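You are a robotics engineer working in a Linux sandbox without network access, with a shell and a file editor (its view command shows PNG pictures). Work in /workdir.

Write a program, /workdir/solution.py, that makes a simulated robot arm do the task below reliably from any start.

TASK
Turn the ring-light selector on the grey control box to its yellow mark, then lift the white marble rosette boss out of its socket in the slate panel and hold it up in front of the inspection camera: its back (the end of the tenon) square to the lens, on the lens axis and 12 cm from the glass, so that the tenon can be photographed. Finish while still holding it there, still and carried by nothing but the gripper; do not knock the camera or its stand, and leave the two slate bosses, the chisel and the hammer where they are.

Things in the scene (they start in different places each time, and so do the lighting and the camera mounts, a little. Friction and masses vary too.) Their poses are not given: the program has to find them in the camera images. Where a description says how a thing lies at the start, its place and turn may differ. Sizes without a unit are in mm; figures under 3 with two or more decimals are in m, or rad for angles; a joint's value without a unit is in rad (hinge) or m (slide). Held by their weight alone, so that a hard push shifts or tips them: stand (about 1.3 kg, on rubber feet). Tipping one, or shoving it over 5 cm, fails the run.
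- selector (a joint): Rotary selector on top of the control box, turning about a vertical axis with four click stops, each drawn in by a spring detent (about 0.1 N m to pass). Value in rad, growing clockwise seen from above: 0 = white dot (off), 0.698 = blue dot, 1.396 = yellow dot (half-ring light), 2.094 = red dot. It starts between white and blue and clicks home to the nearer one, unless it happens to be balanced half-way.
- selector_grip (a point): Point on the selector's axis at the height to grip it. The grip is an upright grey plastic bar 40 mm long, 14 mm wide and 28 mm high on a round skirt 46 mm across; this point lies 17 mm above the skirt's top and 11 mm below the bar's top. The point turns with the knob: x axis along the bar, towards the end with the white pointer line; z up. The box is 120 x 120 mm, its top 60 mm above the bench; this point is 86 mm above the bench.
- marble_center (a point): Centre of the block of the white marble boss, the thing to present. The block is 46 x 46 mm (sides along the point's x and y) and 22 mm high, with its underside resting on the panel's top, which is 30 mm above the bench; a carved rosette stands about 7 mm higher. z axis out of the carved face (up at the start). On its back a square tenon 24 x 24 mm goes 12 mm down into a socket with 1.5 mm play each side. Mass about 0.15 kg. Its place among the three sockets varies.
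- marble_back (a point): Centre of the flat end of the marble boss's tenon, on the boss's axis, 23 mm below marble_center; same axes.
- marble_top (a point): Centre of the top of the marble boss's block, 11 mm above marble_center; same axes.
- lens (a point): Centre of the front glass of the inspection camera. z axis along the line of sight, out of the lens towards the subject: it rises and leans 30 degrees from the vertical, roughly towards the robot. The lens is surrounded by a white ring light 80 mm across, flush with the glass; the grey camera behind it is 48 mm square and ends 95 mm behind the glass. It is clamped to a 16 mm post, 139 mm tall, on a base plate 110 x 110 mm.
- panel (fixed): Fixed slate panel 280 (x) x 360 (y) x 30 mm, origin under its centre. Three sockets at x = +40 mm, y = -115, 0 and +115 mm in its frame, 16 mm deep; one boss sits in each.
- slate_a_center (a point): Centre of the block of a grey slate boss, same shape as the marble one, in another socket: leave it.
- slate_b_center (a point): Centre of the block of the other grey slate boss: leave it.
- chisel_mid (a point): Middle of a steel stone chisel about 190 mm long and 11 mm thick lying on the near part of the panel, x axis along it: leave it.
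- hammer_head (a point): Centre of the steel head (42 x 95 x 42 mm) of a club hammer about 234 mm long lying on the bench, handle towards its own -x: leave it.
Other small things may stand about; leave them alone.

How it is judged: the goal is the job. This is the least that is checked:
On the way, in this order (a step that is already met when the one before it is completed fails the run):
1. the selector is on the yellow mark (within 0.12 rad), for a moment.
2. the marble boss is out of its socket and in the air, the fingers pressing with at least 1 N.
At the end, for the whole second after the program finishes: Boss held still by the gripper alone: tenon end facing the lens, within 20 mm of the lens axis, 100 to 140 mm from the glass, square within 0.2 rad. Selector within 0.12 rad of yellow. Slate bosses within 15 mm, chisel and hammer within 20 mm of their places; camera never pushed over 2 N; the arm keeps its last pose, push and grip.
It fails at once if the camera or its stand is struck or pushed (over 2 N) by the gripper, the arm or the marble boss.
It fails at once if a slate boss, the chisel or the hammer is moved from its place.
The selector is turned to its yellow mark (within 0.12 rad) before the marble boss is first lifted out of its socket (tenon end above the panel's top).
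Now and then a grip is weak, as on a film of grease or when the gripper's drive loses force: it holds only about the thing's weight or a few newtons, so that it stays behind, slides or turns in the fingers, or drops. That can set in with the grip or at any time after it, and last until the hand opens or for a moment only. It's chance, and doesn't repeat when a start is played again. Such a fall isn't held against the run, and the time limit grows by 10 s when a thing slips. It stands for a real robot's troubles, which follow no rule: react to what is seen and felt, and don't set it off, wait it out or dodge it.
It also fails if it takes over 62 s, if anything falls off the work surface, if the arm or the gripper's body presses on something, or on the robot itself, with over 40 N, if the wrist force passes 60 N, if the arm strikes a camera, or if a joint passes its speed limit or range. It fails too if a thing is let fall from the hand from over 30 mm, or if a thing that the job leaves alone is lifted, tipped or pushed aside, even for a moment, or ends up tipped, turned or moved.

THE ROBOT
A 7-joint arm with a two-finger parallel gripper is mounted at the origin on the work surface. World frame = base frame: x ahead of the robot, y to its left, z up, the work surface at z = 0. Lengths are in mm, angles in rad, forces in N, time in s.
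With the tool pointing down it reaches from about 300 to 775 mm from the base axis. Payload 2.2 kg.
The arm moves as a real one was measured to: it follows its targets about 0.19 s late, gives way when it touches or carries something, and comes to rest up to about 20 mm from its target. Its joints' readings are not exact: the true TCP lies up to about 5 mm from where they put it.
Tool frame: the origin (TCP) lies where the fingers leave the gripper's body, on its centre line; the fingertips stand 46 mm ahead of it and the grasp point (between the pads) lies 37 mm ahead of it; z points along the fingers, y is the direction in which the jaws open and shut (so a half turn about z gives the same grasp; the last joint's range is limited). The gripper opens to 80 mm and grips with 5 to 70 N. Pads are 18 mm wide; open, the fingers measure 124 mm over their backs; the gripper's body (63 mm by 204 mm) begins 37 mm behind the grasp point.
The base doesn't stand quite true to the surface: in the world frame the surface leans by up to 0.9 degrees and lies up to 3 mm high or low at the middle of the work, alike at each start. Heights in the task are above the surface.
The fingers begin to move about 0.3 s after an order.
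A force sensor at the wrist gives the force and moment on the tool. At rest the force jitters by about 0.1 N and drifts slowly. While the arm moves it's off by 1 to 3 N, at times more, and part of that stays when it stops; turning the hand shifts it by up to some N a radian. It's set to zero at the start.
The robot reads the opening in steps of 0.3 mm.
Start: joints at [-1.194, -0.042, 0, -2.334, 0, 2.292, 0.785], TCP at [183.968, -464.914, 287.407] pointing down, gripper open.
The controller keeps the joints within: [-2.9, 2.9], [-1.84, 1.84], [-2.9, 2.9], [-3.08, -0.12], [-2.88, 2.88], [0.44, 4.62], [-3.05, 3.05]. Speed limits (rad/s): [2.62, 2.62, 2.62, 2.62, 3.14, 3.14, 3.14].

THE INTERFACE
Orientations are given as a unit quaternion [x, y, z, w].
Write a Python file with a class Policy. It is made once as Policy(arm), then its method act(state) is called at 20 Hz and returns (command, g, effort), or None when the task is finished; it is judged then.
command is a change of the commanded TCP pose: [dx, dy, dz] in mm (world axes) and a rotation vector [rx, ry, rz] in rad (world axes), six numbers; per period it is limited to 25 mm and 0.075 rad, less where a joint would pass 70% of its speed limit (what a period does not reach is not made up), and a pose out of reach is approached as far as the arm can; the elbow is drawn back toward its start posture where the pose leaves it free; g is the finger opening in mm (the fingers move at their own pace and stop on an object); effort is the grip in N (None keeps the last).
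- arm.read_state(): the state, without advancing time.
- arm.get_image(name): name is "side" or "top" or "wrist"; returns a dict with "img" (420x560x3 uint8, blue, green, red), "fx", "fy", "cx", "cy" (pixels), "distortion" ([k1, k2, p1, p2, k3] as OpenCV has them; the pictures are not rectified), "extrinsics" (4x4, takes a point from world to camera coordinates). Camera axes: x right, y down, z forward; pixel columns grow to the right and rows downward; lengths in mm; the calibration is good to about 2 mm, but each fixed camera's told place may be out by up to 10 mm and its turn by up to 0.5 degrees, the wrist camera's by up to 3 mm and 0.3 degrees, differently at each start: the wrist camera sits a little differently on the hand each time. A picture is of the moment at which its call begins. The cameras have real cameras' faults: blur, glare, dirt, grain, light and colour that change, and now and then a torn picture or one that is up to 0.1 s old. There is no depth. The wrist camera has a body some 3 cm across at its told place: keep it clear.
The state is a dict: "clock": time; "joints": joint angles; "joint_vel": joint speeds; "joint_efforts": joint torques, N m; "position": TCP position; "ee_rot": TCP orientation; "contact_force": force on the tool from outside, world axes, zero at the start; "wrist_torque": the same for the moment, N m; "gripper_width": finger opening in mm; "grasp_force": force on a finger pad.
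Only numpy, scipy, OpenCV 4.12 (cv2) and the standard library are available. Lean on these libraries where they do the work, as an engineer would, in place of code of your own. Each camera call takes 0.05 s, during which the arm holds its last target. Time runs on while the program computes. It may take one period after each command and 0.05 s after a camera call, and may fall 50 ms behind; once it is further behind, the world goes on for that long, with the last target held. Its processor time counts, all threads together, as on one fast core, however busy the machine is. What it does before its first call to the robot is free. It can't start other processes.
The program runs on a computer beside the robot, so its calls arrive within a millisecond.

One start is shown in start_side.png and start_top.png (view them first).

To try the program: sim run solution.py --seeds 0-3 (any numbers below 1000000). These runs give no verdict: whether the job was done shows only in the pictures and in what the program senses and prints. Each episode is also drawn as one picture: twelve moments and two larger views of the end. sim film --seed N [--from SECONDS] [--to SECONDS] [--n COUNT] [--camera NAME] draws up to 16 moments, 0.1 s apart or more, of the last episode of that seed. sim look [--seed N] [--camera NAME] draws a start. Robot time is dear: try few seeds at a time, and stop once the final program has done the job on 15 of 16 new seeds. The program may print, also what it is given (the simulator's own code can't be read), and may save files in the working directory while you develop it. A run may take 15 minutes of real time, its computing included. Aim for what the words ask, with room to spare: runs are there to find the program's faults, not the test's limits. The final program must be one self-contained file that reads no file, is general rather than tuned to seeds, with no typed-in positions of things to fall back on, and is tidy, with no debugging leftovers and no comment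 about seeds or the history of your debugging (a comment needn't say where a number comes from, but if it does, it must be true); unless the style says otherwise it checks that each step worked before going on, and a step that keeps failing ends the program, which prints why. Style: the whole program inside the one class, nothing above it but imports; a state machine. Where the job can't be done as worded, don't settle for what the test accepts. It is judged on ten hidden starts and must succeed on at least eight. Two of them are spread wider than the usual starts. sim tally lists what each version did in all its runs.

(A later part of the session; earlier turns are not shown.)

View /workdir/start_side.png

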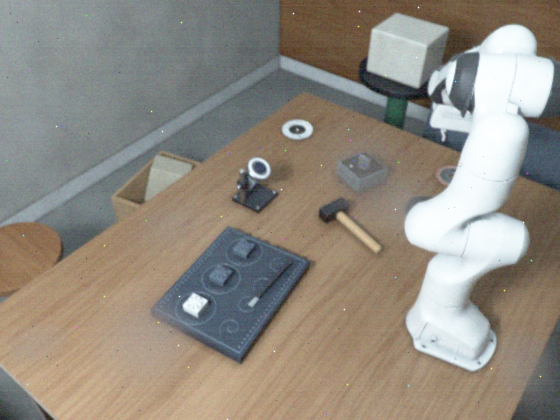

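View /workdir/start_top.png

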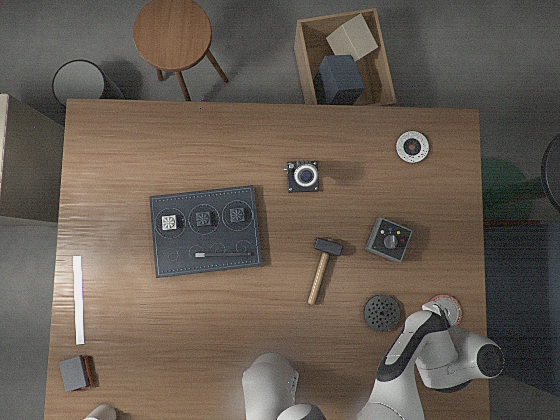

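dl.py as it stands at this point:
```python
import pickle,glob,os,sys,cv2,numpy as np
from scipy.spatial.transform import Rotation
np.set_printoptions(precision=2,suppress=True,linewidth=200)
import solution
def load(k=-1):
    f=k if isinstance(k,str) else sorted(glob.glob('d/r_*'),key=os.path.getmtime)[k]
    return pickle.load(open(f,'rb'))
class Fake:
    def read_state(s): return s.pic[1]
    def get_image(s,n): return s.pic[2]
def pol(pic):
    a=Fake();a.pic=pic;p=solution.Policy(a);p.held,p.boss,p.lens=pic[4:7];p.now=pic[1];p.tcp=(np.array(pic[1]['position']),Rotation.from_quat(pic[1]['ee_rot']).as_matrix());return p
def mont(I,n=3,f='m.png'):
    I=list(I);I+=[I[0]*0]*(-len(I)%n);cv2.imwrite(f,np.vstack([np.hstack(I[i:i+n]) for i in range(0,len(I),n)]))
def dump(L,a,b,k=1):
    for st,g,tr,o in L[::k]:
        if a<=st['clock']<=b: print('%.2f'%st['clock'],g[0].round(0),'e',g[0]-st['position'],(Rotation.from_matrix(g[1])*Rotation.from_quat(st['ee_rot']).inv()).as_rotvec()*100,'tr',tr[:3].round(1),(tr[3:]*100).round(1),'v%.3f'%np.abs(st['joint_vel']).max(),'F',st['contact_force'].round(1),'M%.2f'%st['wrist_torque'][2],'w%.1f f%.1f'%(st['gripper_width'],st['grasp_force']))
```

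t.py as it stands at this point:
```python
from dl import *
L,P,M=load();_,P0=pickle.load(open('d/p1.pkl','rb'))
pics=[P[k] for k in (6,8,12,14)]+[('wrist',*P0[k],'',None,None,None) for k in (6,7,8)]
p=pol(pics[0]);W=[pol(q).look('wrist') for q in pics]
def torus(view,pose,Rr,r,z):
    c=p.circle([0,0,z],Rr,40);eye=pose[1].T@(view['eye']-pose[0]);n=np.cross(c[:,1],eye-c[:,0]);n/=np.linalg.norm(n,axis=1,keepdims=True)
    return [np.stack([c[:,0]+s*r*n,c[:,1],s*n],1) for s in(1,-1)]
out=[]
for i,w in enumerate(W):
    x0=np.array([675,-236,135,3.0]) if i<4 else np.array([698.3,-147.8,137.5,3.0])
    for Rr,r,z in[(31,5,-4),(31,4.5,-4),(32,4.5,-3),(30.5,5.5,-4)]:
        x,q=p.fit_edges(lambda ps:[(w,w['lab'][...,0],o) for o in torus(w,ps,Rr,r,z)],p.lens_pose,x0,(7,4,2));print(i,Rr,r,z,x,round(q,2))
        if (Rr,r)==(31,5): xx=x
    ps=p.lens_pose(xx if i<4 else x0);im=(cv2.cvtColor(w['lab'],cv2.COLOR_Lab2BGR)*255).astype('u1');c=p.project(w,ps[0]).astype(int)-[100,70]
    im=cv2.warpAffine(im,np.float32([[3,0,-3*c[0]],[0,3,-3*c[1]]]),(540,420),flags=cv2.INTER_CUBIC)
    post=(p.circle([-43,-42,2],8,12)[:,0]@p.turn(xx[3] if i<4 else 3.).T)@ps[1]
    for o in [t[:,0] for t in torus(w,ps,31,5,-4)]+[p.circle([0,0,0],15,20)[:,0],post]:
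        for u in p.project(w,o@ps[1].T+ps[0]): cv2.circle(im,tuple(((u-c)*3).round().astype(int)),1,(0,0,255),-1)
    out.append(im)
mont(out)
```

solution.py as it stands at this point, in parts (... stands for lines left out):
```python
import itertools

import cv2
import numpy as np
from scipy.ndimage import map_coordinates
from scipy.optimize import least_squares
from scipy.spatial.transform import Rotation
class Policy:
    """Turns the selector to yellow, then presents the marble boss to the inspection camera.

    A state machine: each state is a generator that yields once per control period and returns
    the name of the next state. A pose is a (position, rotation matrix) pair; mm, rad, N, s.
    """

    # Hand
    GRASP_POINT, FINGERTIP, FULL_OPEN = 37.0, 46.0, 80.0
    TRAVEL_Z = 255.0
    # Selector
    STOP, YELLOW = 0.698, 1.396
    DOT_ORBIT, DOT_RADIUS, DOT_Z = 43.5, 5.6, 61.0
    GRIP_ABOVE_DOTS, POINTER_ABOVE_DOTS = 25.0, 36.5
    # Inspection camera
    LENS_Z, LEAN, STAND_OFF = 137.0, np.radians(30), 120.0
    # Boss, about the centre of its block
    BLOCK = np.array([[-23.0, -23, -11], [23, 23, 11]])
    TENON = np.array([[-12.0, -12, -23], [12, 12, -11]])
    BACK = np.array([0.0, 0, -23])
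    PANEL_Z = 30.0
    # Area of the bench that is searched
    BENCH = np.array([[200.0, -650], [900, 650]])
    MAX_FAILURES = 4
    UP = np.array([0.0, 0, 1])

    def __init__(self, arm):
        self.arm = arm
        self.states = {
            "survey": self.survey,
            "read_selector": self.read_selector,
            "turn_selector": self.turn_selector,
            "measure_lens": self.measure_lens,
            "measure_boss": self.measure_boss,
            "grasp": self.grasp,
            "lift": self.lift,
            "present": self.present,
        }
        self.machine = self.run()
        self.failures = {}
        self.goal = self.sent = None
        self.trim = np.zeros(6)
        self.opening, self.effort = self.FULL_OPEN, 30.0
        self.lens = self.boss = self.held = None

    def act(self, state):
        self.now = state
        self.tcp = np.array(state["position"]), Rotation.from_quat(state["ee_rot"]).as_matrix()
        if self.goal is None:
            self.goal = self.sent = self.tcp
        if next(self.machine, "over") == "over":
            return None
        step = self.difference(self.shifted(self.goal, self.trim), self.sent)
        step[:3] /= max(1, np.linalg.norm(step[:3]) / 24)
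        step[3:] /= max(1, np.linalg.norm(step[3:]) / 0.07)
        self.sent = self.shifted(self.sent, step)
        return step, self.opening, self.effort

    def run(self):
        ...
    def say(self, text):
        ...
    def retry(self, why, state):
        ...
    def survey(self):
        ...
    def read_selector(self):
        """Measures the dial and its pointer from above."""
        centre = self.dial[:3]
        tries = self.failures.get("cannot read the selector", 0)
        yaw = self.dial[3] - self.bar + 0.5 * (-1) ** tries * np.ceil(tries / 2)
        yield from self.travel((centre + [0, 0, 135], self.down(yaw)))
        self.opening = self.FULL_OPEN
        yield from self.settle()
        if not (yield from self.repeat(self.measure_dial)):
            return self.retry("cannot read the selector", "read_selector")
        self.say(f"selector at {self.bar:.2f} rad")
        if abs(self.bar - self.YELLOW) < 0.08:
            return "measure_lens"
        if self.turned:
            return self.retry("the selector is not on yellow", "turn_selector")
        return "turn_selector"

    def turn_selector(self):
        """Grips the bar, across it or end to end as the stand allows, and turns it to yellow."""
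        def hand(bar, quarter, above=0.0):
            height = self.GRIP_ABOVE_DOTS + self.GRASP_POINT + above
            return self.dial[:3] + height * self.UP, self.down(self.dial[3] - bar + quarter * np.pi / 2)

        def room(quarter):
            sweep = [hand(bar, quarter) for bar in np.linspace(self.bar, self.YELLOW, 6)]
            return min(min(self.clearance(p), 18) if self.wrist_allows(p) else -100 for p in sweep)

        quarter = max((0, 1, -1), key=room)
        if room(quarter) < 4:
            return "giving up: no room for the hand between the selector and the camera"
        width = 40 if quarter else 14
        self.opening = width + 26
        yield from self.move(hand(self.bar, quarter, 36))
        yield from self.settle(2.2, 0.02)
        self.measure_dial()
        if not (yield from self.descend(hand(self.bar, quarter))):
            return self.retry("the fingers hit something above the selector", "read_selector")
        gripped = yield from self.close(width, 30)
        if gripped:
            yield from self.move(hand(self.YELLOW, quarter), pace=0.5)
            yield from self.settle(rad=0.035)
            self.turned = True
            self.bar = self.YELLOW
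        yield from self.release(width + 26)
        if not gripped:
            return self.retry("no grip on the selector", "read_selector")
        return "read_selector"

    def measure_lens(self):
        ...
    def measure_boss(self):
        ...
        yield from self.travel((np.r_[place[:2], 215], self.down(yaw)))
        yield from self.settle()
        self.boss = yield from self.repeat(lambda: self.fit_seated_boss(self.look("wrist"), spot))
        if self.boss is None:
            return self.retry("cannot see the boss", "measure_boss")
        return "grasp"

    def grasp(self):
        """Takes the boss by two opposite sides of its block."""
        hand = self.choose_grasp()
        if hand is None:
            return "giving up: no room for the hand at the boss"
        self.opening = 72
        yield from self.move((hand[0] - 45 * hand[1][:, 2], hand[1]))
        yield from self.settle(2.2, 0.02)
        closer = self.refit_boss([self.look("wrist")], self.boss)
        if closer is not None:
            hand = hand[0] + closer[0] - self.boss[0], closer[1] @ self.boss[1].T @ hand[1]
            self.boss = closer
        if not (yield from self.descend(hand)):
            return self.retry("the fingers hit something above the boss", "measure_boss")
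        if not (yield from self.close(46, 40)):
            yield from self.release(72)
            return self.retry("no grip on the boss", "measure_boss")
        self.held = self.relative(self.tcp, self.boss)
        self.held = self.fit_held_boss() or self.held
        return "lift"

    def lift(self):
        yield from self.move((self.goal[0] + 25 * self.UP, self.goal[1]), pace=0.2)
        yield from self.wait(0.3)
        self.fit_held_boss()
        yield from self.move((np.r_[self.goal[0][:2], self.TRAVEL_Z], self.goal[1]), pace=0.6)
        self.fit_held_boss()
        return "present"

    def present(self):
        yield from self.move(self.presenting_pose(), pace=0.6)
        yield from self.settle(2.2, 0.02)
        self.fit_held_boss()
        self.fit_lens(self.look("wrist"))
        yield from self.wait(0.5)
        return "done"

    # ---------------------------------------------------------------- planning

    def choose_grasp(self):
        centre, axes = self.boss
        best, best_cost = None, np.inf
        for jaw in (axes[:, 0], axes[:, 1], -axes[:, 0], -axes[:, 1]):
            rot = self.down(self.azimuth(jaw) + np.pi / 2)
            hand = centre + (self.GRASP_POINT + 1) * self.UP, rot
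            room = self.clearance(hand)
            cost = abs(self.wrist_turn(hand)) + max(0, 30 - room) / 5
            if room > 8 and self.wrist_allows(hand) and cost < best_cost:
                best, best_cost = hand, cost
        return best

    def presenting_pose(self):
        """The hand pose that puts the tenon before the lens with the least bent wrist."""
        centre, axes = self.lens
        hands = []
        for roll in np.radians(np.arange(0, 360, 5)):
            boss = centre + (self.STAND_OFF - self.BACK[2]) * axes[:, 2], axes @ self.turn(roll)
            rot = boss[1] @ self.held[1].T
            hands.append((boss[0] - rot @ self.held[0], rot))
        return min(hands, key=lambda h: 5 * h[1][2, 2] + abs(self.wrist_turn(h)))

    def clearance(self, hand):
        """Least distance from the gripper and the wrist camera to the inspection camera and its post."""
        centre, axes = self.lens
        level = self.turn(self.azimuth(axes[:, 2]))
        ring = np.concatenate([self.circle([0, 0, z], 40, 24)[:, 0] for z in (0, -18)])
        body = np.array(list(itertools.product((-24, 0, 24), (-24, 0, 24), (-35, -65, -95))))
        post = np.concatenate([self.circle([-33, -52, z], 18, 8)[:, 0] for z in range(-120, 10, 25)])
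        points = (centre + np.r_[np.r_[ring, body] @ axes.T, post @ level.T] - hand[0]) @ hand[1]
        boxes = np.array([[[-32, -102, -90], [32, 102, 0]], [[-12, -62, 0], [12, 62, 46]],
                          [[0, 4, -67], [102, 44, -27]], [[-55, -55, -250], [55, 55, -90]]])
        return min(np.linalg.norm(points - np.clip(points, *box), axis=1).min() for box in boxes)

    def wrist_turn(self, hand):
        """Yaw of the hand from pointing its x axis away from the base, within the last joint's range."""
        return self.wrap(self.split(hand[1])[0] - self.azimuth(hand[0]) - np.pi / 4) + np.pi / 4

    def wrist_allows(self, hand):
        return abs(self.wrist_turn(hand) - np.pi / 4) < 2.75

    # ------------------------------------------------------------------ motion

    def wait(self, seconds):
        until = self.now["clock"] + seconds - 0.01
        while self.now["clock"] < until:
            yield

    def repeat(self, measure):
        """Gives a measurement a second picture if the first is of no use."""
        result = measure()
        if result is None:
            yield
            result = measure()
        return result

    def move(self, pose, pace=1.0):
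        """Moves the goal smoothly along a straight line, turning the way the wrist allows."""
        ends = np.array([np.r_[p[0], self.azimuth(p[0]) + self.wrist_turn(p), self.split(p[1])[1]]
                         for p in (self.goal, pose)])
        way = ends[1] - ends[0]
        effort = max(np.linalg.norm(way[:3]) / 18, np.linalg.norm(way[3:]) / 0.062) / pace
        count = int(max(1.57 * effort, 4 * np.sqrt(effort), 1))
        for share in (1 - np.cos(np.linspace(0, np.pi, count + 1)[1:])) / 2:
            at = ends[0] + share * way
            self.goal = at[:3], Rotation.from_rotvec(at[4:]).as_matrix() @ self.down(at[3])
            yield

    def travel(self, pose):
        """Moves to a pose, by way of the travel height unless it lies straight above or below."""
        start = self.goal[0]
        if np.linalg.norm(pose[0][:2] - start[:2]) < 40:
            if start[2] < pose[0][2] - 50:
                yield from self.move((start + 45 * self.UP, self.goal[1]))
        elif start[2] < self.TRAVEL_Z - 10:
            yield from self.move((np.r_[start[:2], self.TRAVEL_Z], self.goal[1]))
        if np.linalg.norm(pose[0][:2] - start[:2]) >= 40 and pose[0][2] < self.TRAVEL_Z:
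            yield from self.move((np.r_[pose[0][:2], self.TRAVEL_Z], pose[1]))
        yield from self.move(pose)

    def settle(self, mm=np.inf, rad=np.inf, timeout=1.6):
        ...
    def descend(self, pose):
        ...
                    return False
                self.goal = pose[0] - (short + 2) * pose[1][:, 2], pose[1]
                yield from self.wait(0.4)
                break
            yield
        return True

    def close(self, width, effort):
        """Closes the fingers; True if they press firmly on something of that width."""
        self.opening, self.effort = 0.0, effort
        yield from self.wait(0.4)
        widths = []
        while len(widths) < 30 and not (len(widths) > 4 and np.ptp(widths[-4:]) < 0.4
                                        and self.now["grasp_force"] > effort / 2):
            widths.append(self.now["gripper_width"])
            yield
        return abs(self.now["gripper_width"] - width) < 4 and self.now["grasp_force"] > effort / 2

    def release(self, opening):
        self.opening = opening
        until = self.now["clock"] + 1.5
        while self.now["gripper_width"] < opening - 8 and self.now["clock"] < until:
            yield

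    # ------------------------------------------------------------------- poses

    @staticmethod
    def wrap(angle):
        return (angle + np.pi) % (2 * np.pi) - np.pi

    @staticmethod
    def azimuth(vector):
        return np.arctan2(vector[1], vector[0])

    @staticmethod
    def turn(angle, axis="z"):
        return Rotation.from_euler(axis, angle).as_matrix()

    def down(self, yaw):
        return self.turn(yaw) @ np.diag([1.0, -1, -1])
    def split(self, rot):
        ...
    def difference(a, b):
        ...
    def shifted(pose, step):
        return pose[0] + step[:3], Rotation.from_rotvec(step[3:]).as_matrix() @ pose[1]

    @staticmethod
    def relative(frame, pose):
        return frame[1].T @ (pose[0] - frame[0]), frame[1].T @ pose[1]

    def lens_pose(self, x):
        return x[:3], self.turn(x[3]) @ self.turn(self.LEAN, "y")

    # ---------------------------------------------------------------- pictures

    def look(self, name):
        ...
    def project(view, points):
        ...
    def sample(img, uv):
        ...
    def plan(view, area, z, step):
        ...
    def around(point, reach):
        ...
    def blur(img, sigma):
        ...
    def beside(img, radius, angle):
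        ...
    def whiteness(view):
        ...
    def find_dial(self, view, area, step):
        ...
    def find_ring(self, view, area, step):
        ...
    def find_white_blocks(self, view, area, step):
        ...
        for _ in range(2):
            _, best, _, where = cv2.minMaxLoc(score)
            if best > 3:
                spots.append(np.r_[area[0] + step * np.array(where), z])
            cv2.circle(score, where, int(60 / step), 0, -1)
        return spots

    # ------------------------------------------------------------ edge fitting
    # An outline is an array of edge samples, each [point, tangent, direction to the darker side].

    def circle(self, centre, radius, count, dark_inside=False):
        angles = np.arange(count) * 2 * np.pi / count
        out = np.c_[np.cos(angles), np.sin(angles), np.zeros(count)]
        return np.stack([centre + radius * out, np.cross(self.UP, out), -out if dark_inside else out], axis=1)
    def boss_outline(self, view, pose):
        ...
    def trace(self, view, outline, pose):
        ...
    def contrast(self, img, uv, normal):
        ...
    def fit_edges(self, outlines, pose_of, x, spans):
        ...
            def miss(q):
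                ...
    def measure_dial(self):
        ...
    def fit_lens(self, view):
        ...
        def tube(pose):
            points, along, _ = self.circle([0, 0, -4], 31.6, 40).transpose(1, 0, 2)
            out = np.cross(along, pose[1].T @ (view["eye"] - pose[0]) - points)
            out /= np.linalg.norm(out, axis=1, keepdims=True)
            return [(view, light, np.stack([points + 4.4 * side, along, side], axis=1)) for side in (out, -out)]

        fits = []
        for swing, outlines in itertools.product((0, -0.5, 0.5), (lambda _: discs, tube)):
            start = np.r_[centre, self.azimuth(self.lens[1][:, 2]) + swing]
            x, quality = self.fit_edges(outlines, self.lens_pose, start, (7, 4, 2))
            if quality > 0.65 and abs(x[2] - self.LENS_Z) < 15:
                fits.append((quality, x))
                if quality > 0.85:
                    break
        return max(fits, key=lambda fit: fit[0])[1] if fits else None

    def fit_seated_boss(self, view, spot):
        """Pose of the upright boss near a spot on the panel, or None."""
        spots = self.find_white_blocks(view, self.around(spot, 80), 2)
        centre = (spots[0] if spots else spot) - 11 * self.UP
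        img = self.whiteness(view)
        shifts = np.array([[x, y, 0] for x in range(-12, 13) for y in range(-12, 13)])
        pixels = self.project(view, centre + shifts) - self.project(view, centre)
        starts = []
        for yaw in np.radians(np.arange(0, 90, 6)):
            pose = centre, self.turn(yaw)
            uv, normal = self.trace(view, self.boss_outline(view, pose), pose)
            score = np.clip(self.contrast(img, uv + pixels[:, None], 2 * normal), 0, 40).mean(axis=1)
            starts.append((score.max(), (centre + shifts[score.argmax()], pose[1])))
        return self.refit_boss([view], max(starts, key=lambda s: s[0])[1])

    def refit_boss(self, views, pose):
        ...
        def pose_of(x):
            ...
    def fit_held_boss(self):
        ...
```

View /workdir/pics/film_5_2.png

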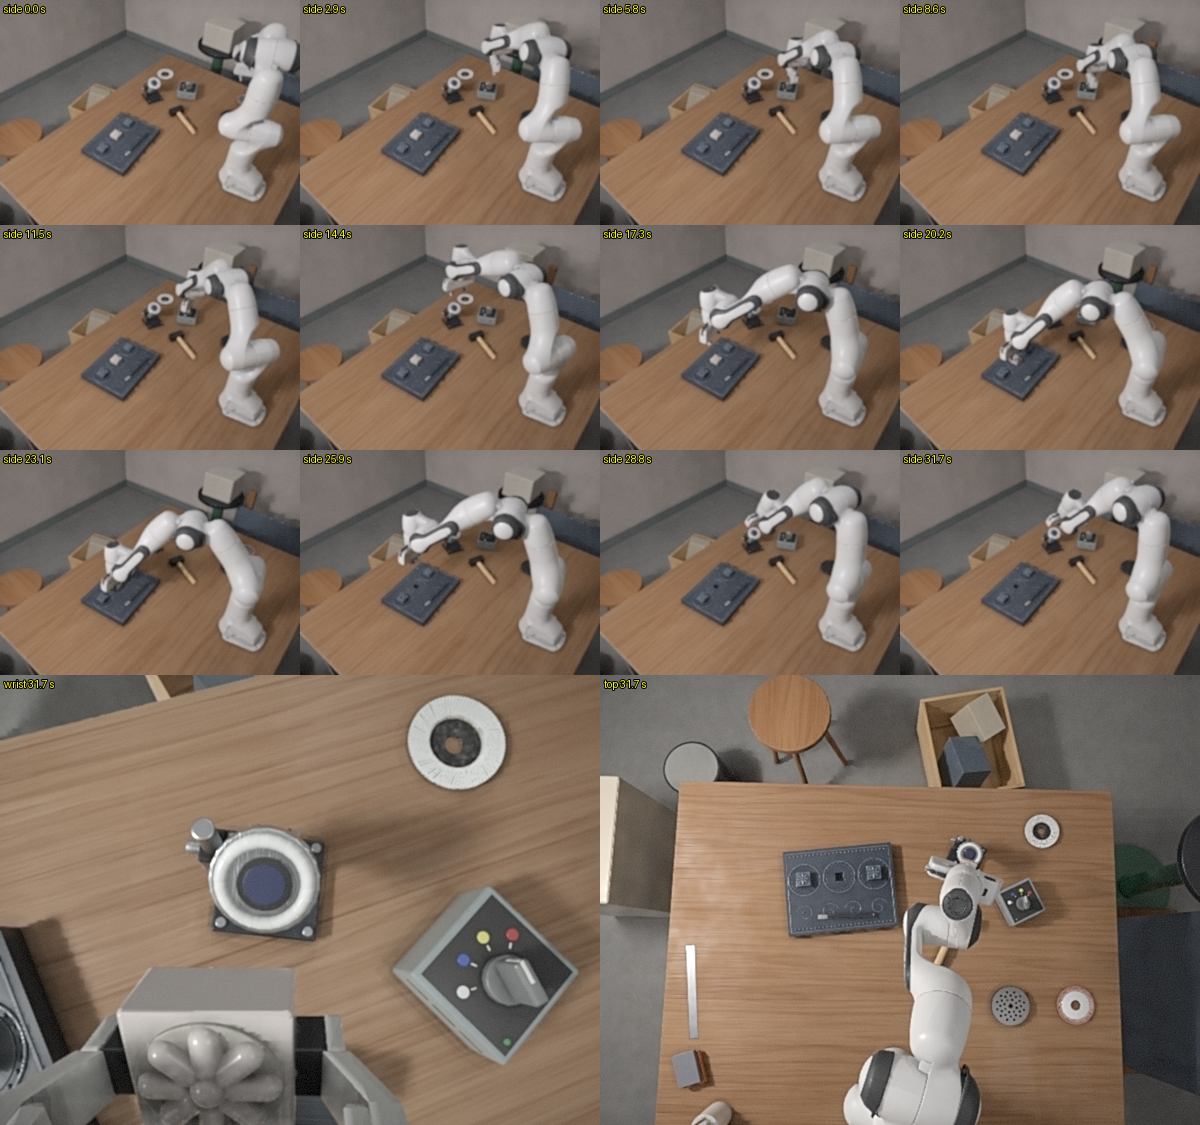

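```bash
cd /workdir; cat > t.py <<'E'
from dl import *
from scipy.optimize import least_squares
def jac(q,tcp=None):
    T=np.eye(4);Z=[];O=[]
    for (a,d,al),t in zip([(0,333,0),(0,0,-1),(0,316,1),(82.5,0,1),(-82.5,384,-1),(0,0,1),(88,0,1)],q):
        A=np.eye(4);A[:3,:3]=Rotation.from_euler('XZ',[al*np.pi/2,t]).as_matrix();A[:3,3]=[a,0,0]+d*A[:3,2];T=T@A;Z.append(T[:3,2]);O.append(T[:3,3])
    Z=np.array(Z);return np.r_[np.cross(Z,tcp-np.array(O)).T,Z.T],T
for k in (-1,-2,-3):
    L,P,M=load(k)
    t=np.array([l[0]['clock'] for l in L]);q=np.array([l[0]['joints'] for l in L]);v=np.array([l[0]['joint_vel'] for l in L])
    J=np.array([jac(l[0]['joints'],l[0]['position'])[0] for l in L]);T=jac(q[50],q[0][:3])[1];print(T[:3,:3].T@(L[50][0]['position']-T[:3,3]))
    p=pol(P[0]);e=np.array([p.difference(p.shifted(l[1],l[2]),(l[0]['position'],Rotation.from_quat(l[0]['ee_rot']).as_matrix())) for l in L])
    s=np.zeros_like(v)
    for i in range(1,len(v)): s[i]=np.where(np.abs(v[i])>.015,np.sign(v[i]),s[i-1])
    cm=np.array([l[1][0] for l in L]);still=np.array([i>8 and np.ptp(cm[i-8:i+1],axis=0).max()<1 and np.abs(v[i]).max()<.13 and L[i][0]['grasp_force']<.1 for i in range(len(L))])
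    W=np.array([1,1,1,300,300,300])
    def res(x): return ((e-np.einsum('nij,nj->ni',J,x[:7]*s+x[7:14]+x[14]*v))*W)[still].ravel()
    r=least_squares(res,np.zeros(15),loss='soft_l1');print(still.sum(),r.x*1000,(e*W)[still].std(0),r.fun.reshape(-1,6).std(0))
E
python3 t.py
```

```text
[  0.  -0. 173.]
127 [ -2.12   3.61  -2.27  -0.7    5.84  13.05  14.55  -1.67  -4.52   1.69  12.62  -9.74 -19.54   7.73 268.71] [4.54 3.02 4.91 2.55 4.09 5.44] [3.55 1.79 3.85 1.63 2.4  2.48]
[  0.  -0. 173.]
120 [  -2.59    1.46 2629.33    0.98    0.73   10.49    9.82  -26.66   -4.85 2663.03    3.54  -27.59  -12.03   11.79  321.96] [6.03 4.15 5.55 3.16 5.15 4.25] [4.81 2.51 3.57 1.6  3.26 2.19]
[  0.  -0. 173.]
167 [ -0.33   2.03   0.52   2.24   4.52   9.94  15.65   2.61  -7.59  -0.79   0.86   4.58  -9.7   -3.02 322.79] [4.81 3.28 3.18 4.16 5.02 3.95] [4.07 1.86 2.8  2.58 1.87 1.4 ]
```

```bash
cd /workdir; python3 - <<'E'
s=open('solution.py').read()
def between(a,b,new):
    global s
    i=s.index(a);j=s.index(b,i) if b else len(s);s=s[:i]+new+s[j:]
s=s.replace('''            "present": self.present,
''','''            "present": self.present,
            "verify": self.verify,
            "put_back": self.put_back,
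            "search": self.search,
''')
s=s.replace('''        self.trim = np.zeros(6)
''','''        self.trail = collections.deque(maxlen=8)
        self.trim, self.error, self.servo = np.zeros(6), np.zeros(6), np.zeros(6)
''').replace("import itertools","import collections\nimport itertools")
s=s.replace('''        step = self.difference(self.shifted(self.goal, self.trim), self.sent)
''','''        # While the servo is on, a PI trim keeps the arm on the goals it was given about 0.2 s ago.
        self.trail.append(self.goal)
        error = np.mean([self.difference(goal, self.tcp) for goal in list(self.trail)[:5]], axis=0)
        limit = np.repeat([40, 0.25], 3)
        self.trim = np.clip(self.trim + self.servo * (0.16 * error + 0.4 * (error - self.error)), -limit, limit)
        self.error = error
        step = self.difference(self.shifted(self.goal, self.trim), self.sent)
''').replace("maxlen=8","maxlen=7")
s=s.replace('''        yield from self.settle(2.2, 0.02)
        self.measure_dial()
        if not (yield from self.descend(hand(self.bar, quarter))):
''','''        yield from self.settle(6, 0.04)
        self.measure_dial()
        if not (yield from self.descend(hand(self.bar, quarter))):
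''')
between('    def grasp(self)','    # ---------------------------------------------------------------- planning','''    def grasp(self):
        """Takes the boss by two opposite sides of its block, after a closer look."""
        hand = self.choose_grasp()
        if hand is None:
            return "giving up: the hand cannot take the boss the way it lies"
        self.opening = 72
        yield from self.travel((hand[0] - 45 * hand[1][:, 2], hand[1]))
        yield from self.settle(6, 0.04)
        closer = yield from self.repeat(self.recheck_boss)
        if closer is None:
            return self.retry("the boss is not where it was", "search")
        hand = self.compose(closer, self.relative(self.boss, hand))
        self.boss = closer
        if not (yield from self.descend(hand)):
            return self.retry("the fingers hit something above the boss", "search")
        if not (yield from self.close(46, 45)):
            yield from self.release(72)
            return self.retry("no grip on the boss", "grasp")
        self.goal, self.trim = self.tcp, self.difference(self.sent, self.tcp)
        centre, axes = self.held = self.relative(self.tcp, self.boss)
        seen = yield from self.repeat(self.fit_held_boss)
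        if seen is not None and np.linalg.norm(seen[0] - centre) < 8:
            self.held = seen
        return "lift"

    def lift(self):
        """Tries the grip with a small lift, from which the boss can do no harm, then lifts it clear."""
        start, rot = self.goal
        self.servo[:] = 1
        for _ in itertools.chain(self.move((start + 9 * self.UP, rot), pace=0.1), self.settle(3, 0.05, 0.8)):
            if not self.firm():
                break
            yield
        self.servo[:] = 0
        seen = yield from self.repeat(self.fit_held_boss)
        if not self.firm() or (seen is not None and self.has_slipped(seen)):
            self.held = seen or self.held
            return self.retry("the grip is too weak to lift the boss", "put_back")
        top = np.r_[start[:2], self.TRAVEL_Z]
        for pose, pace in (((start + 25 * self.UP, rot), 0.3), ((top, rot), 0.55)):
            if not (yield from self.carry(self.move(pose, pace))):
                return self.retry("the boss dropped", "search")
        return "present"

    def present(self):
        """Brings the tenon before the lens."""
        motion = itertools.chain(self.move(self.presenting_pose(), pace=0.6), self.settle(3, 0.02))
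        if not (yield from self.carry(motion)):
            return self.retry("the boss dropped", "search")
        return "verify"

    def verify(self):
        """Checks twice, at rest, that the boss sits in the hand as thought and is where it should be."""
        for _ in range(2):
            if not (yield from self.carry(self.wait(0.3))):
                return self.retry("the boss dropped", "search")
            seen = yield from self.repeat(self.fit_held_boss)
            if seen is None:
                return self.retry("cannot see how the boss sits in the hand", "put_back")
            if self.has_slipped(seen):
                self.held, self.effort = seen, self.FULL_GRIP
                again = "the boss shifted in the hand" in self.failures
                loose = np.linalg.norm(seen[0] - [0, 0, self.GRASP_POINT]) > 16
                return self.retry("the boss shifted in the hand", "put_back" if again or loose else "present")
        boss = self.relative(self.lens, self.compose(self.tcp, seen))
        back = boss[0] + boss[1] @ self.BACK
        off_axis, skew = np.hypot(back[0], back[1]), np.arccos(min(boss[1][2, 2], 1))
        self.say(f"tenon {back[2]:.0f} mm from the glass, {off_axis:.0f} mm off its axis, {skew:.2f} rad from square")
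        if off_axis > 8 or abs(back[2] - self.STAND_OFF) > 8 or skew > 0.1:
            return self.retry("the boss is not in place before the lens", "present")
        if not (yield from self.carry(self.wait(0.1))):
            return self.retry("the boss dropped", "search")
        return "done"

    def put_back(self):
        """Sets the boss down where it was taken from and opens the hand, for a fresh grip."""
        hand = self.compose(self.boss, self.relative(self.held, (np.zeros(3), np.eye(3))))
        if np.linalg.norm(hand[0] - self.goal[0]) > 25:
            motion = itertools.chain(self.travel((hand[0] + 25 * self.UP, hand[1]), pace=0.6), self.settle(2, 0.02))
            if not (yield from self.carry(motion)):
                return self.retry("the boss dropped", "search")
        yield from self.touch_down(hand, self.UP, 5)
        yield from self.release(72)
        return "grasp"

    def search(self):
        """Finds a boss that has fallen or shifted: below the hand at first, else in the top camera."""
        self.opening = self.FULL_OPEN
        spot = self.boss[0] if self.held is None else self.compose(self.tcp, self.held)[0]
        self.held = None
        if self.failures.get("cannot find the fallen boss", 0) % 2:
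            yield from self.travel(self.home)
            yield from self.settle()
            spot = self.find_fallen(self.look("top"), self.BENCH, 3, self.overview)
        views, pixels = [], []
        for left, reach in ((-60, 170), (110, 70)):
            if spot is None:
                break
            yaw = self.azimuth(spot)
            place = spot + self.turn(yaw) @ [-10, left, 0]
            yield from self.travel((np.r_[place[:2], self.TRAVEL_Z + 10], self.down(yaw)))
            yield from self.settle()
            views.append(self.look("wrist"))
            spot = self.find_fallen(views[-1], self.around(spot, reach), 2)
            if spot is not None:
                pixels.append(self.project(views[-1], spot))
        found = self.fit_fallen_boss(views, pixels) if len(pixels) == 2 else None
        if found is None:
            return self.retry("cannot find the fallen boss", "search")
        self.boss = found
        self.say(f"the boss lies tilted by {np.degrees(np.arccos(np.clip(found[1][2, 2], -1, 1))):.0f} degrees")
        return "grasp"

''')
between('    def choose_grasp','    def presenting_pose','''    def choose_grasp(self):
        """The most upright hand pose that clears the stand and faces the carving well enough; or None."""
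        centre, axes = self.boss
        best, best_cost = None, np.inf
        for jaw, lean in itertools.product(np.r_[axes.T[:2], -axes.T[:2]], np.radians(np.arange(-40, 41, 10))):
            if abs(jaw[2]) > 0.5:
                continue
            level = np.cross(self.UP, jaw) / np.hypot(jaw[0], jaw[1])
            rot = np.c_[level, jaw, np.cross(level, jaw)] @ self.turn(lean, "y")
            hand = centre - (self.GRASP_POINT + 2) * rot[:, 2], rot
            askew = np.arccos(np.clip(-rot[:, 2] @ axes[:, 2], -1, 1))
            room = min(self.clearance(hand), self.clearance((hand[0] - 45 * rot[:, 2], rot)))
            cost = 0.5 * abs(self.wrist_turn(hand)) + max(0, 30 - room) / 5 + 4 * abs(lean) + askew ** 2
            if room > 8 and askew < 1.15 and self.wrist_allows(hand) and cost < best_cost:
                best, best_cost = hand, cost
        return best

''')
between('    def travel(','    def close(','''    def travel(self, pose, pace=1.0):
        """Moves to a pose, by way of the travel height unless it is nearly straight above or below."""
        start, rot = self.goal
        far = np.linalg.norm(pose[0][:2] - start[:2]) > 45 or np.linalg.norm(self.difference(pose, self.goal)[3:]) > 0.8
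        if start[2] < min(pose[0][2] - 30, self.TRAVEL_Z - 10) or (far and start[2] < self.TRAVEL_Z - 10):
            yield from self.move((start - 45 * rot[:, 2], rot), pace)
        if far and self.goal[0][2] < self.TRAVEL_Z - 10:
            yield from self.move((np.r_[self.goal[0][:2], self.TRAVEL_Z], rot), pace)
        if far and pose[0][2] < self.TRAVEL_Z:
            yield from self.move((np.r_[pose[0][:2], self.TRAVEL_Z], pose[1]), pace)
        yield from self.move(pose, pace)

    def settle(self, mm=np.inf, rad=np.inf, timeout=1.6):
        """Waits for the arm to rest, with the servo on until it is within `mm` and `rad` of the goal."""
        yield from self.wait(0.25)
        self.servo[:] = np.repeat(np.isfinite([mm, rad]), 3)
        until = self.now["clock"] + timeout
        while self.now["clock"] < until:
            before = self.tcp
            yield
            error, speed = self.difference(self.goal, self.tcp), self.difference(self.tcp, before) / 0.05
            if (np.linalg.norm(error[:3]) < mm and np.linalg.norm(error[3:]) < rad
                    and np.linalg.norm(speed[:3]) < 10 and np.linalg.norm(speed[3:]) < 0.05):
                break
        self.servo[:] = 0

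    def touch_down(self, pose, back, newtons):
        """Moves slowly to a pose, stopping at a push along `back`. Returns how many mm short it stopped."""
        free = np.array(self.now["contact_force"])
        self.servo[:] = 1
        for _ in itertools.chain(self.move(pose, pace=0.2), self.settle(2.2, 0.02, 1.0)):
            if (self.now["contact_force"] - free) @ back > newtons:
                short = (self.tcp[0] - pose[0]) @ back
                self.goal = pose[0] + (short + 1.5) * back, pose[1]
                self.servo[:] = 0
                yield from self.wait(0.4)
                return short
            yield
        return 0.0

    def descend(self, pose):
        """Brings the open fingers round a thing; backs off and is False if they land on something."""
        start = self.goal
        if (yield from self.touch_down(pose, -pose[1][:, 2], 6)) < 7:
            return True
        yield from self.move(start)
        return False

    def carry(self, motion):
        """Runs a motion with the boss in the hand, gripping harder if the grip fades. False if it drops."""
        for _ in motion:
            if self.now["gripper_width"] < 40:
                self.servo[:] = 0
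                return False
            if not self.firm():
                self.effort = self.FULL_GRIP
            yield
        return True

    def firm(self):
        return self.now["grasp_force"] > 0.75 * self.effort

    def has_slipped(self, seen):
        shift = self.difference(seen, self.held)
        return np.linalg.norm(shift[:3]) > 3 or np.linalg.norm(shift[3:]) > 0.09

''')
between('        widths = []','    def release','''        widths = []
        while len(widths) < 30 and not (len(widths) > 3 and np.ptp(widths[-4:]) < 0.4):
            widths.append(self.now["gripper_width"])
            yield
        return abs(self.now["gripper_width"] - width) < 4 and self.firm()

''')
s=s.replace("FULL_OPEN = 37.0, 46.0, 80.0","FULL_OPEN, FULL_GRIP = 37.0, 80.0, 70.0").replace("GRASP_POINT, FINGERTIP,","GRASP_POINT,")
s=s.replace("self.goal = self.sent = self.tcp","self.goal = self.sent = self.home = self.tcp")
s=s.replace('''    def lens_pose(''','''    @staticmethod
    def compose(frame, pose):
        return frame[0] + frame[1] @ pose[0], frame[1] @ pose[1]

    def lens_pose(''')
s=s.replace("self.fit_edges(outlines, self.lens_pose, start, (7, 4, 2))","self.fit_edges(outlines, self.lens_pose, start, (8, 6, 5, 4, 3, 2))")
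s=s.replace('''    # ------------------------------------------------------------ edge fitting''','''    def find_fallen(self, view, area, step, before=None):
        """The likeliest place of a boss-sized white patch that is not the ring light or a finger, or None."""
        z = self.PANEL_Z
        scores = []
        for picture in (view, before or view):
            white = self.whiteness({"lab": self.plan(picture, area + [[-50], [50]], z, step)})
            soft = self.blur(white, 4 / step)
            rim = [self.beside(soft, 46 / step, t) for t in np.arange(12) * np.pi / 6]
            scores.append(self.blur(white, 9 / step) - np.sort(rim, axis=0)[-3])
        score = scores[0] - (np.clip(scores[1], 0, None) if before else 0)
        known = [(self.lens[0], 35), (self.dial[:3], 60)]
        known += [(view["tcp"][0] + view["tcp"][1] @ [0, y, 25], 22) for y in (-60, -45, 45, 60)]
        for point, radius in known:
            spread = (view["eye"][2] - z) / (view["eye"][2] - point[2])
            where = (view["eye"] + spread * (point - view["eye"]))[:2] - (area[0] - 50)
            cv2.circle(score, tuple(int(c) for c in where / step), int(radius * spread / step), 0, -1)
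        margin = int(50 / step)
        _, best, _, where = cv2.minMaxLoc(score[margin:-margin, margin:-margin])
        return np.r_[area[0] + step * np.array(where), z] if best > 6 else None

    # ------------------------------------------------------------ edge fitting''')
between('    def fit_seated_boss',None,'''    def match_boss(self, view, white, pose, reach):
        """Slides the boss's outline over the picture: the best score, and the pixel of its centre there."""
        steps = np.arange(-reach, reach + 1, 2.0)
        shifts = np.stack(np.meshgrid(steps, steps), axis=-1).reshape(-1, 1, 2)
        uv, normal = self.trace(view, self.boss_outline(view, pose), pose)
        score = np.clip(self.contrast(white, uv + shifts, 2 * normal), 0, 25).mean(axis=1)
        return score.max(), self.project(view, pose[0]) + shifts[score.argmax(), 0]

    def refit_boss(self, views, pose, freedoms):
        """Refines a boss pose along `freedoms` (rows of shift and rotation vector): the pose and its quality."""
        images = [self.whiteness(view) for view in views]
        x, quality = self.fit_edges(lambda p: [(v, i, self.boss_outline(v, p)) for v, i in zip(views, images)],
                                    lambda x: self.shifted(pose, x @ freedoms), np.zeros(len(freedoms)), (8, 5, 3, 2))
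        return self.shifted(pose, x @ freedoms), quality

    def fit_seated_boss(self, view, spot):
        """Pose of the upright boss near a spot on the panel, or None."""
        spots = self.find_white_blocks(view, self.around(spot, 80), 2)
        centre = (spots[0] if spots else spot) - 11 * self.UP
        white = self.whiteness(view)
        turns = [self.turn(yaw) for yaw in np.radians(np.arange(0, 90, 6))]
        (_, pixel), rot = max(((self.match_boss(view, white, (centre, r), 20), r) for r in turns), key=lambda m: m[0][0])
        ray = np.linalg.solve(view["P"][:, :3], np.r_[pixel, 1])
        start = view["eye"] + ray * (centre[2] - view["eye"][2]) / ray[2], rot
        pose, quality = self.refit_boss([view], start, self.RESTING)
        return pose if quality > 0.6 and abs(pose[0][2] - centre[2]) < 18 else None

    def recheck_boss(self):
        """The resting boss's pose from a fresh picture, or None if it is not as last seen."""
        pose, quality = self.refit_boss([self.look("wrist")], self.boss, self.RESTING)
        return pose if quality > 0.55 and np.linalg.norm(pose[0] - self.boss[0]) < 12 else None

    def fit_fallen_boss(self, views, pixels):
        """Pose of a boss seen near a pixel in each of two views, trying each way it can lie; or None."""
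        def meet(a, b):
            point = cv2.triangulatePoints(views[0]["P"], views[1]["P"], a, b)[:, 0]
            return point[:3] / point[3]

        centre = meet(*pixels)
        images = [self.whiteness(view) for view in views]
        fits = []
        for tilt, span in ((0, 90), (47.5, 360), (90, 360)):
            starts = []
            for yaw in np.radians(np.arange(0, span, 10)):
                rot = self.turn(yaw) @ self.turn(np.radians(tilt), "x")
                a, b = (self.match_boss(v, i, (centre, rot), 14) for v, i in zip(views, images))
                starts.append((a[0] + b[0], (meet(a[1], b[1]), rot)))
            for _, start in sorted(starts, key=lambda s: -s[0])[:3]:
                fits.append(self.refit_boss(views, start, np.eye(6)))
        pose, quality = max(fits, key=lambda fit: fit[1])
        return pose if quality > 0.55 and 0 < pose[0][2] < 90 else None

    def fit_held_boss(self):
        """Pose of the boss in the hand, where it can slide between the pads and turn about the jaw axis; or None."""
        view = self.look("wrist")
        pos, rot = view["tcp"]
        view = dict(view, P=view["P"] @ np.block([[rot, pos[:, None]], [np.zeros(3), 1]]),
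                    eye=rot.T @ (view["eye"] - pos))
        pose, quality = self.refit_boss([view], self.held, self.IN_HAND)
        print("held", pose[0], self.difference(pose, self.held), quality)
        return pose if quality > 0.3 else None
''')
s=s.replace('''    PANEL_Z = 30.0
''','''    PANEL_Z = 30.0
    RESTING, IN_HAND = np.eye(6)[[0, 1, 2, 5]], np.eye(6)[[0, 1, 2, 4]]
''')
open('solution.py','w').write(s)
E
cat > t.py <<'E'
from dl import *
import time
out=[]
for k in (-2,-1):
  L,P,M=load(k)
  for pic in P[-5:-1]:
    p=pol(pic);t=time.time();h=p.fit_held_boss();print(time.time()-t)
    v=p.look('w');im=(cv2.cvtColor(v['lab'],cv2.COLOR_Lab2BGR)*255).astype('u1')
    ps=p.compose(p.tcp,h or p.held)
    for u in p.trace(v,p.boss_outline(v,ps),ps)[0]: cv2.circle(im,tuple(u.round().astype(int)),1,(0,0,255),-1)
    out.append(np.vstack([im[200:,:400],cv2.cvtColor(np.clip(p.whiteness(v)[200:,:400]*2.5,0,255).astype('u1'),cv2.COLOR_GRAY2BGR)]))
mont(out,4)
for f in glob.glob('d/r_674*'):
  L,P,M=load(f)
  for pic in P:
    if pic[3]=='measure_lens': p=pol(pic);print(p.fit_lens(p.look('w')))
E
python3 t.py
```

View /workdir/m.png

```text
held [-2.37 -0.51 37.19] [ 0.12 -0.24 -1.4  -0.    0.01 -0.  ] 0.660377358490566
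0.13190245628356934
held [-2.19 -0.37 36.98] [ 0.31 -0.1  -1.61  0.    0.01 -0.  ] 0.6226415094339622
0.02635502815246582
held [-1.64 -0.37 36.97] [ 0.86 -0.1  -1.62  0.    0.01 -0.  ] 0.6792452830188679
0.021233320236206055
held [-2.04 -0.43 36.88] [ 0.45 -0.16 -1.71 -0.    0.01 -0.  ] 0.6981132075471698
0.025720596313476562
held [-3.14 -3.78 37.1 ] [-0.96 -2.03  0.18 -0.    0.    0.  ] 0.6415094339622641
0.02707219123840332
held [-1.7  -3.37 37.36] [ 0.48 -1.61  0.44  0.   -0.08  0.  ] 0.5370370370370371
0.026088714599609375
held [-0.9  -1.9  35.99] [ 1.28 -0.15 -0.93 -0.    0.09  0.  ] 0.36538461538461536
0.025529861450195312
held [-0.57 -1.45 35.63] [ 1.61  0.3  -1.29 -0.    0.17  0.  ] 0.36363636363636365
0.025373458862304688
[ 676.67 -237.95  139.62    3.15]
[ 676.63 -237.83  139.47    3.14]
[ 675.16 -240.06  137.96    3.18]
[ 675.08 -239.92  137.25    3.18]
None
None
[ 675.41 -238.42  138.26    3.19]
[ 675.34 -238.42  138.      3.18]
[ 677.41 -237.77  139.49    3.15]
[ 677.33 -237.65  139.35    3.14]
[ 676.26 -237.46  139.1     3.17]
[ 674.59 -239.21  136.74    3.18]
```

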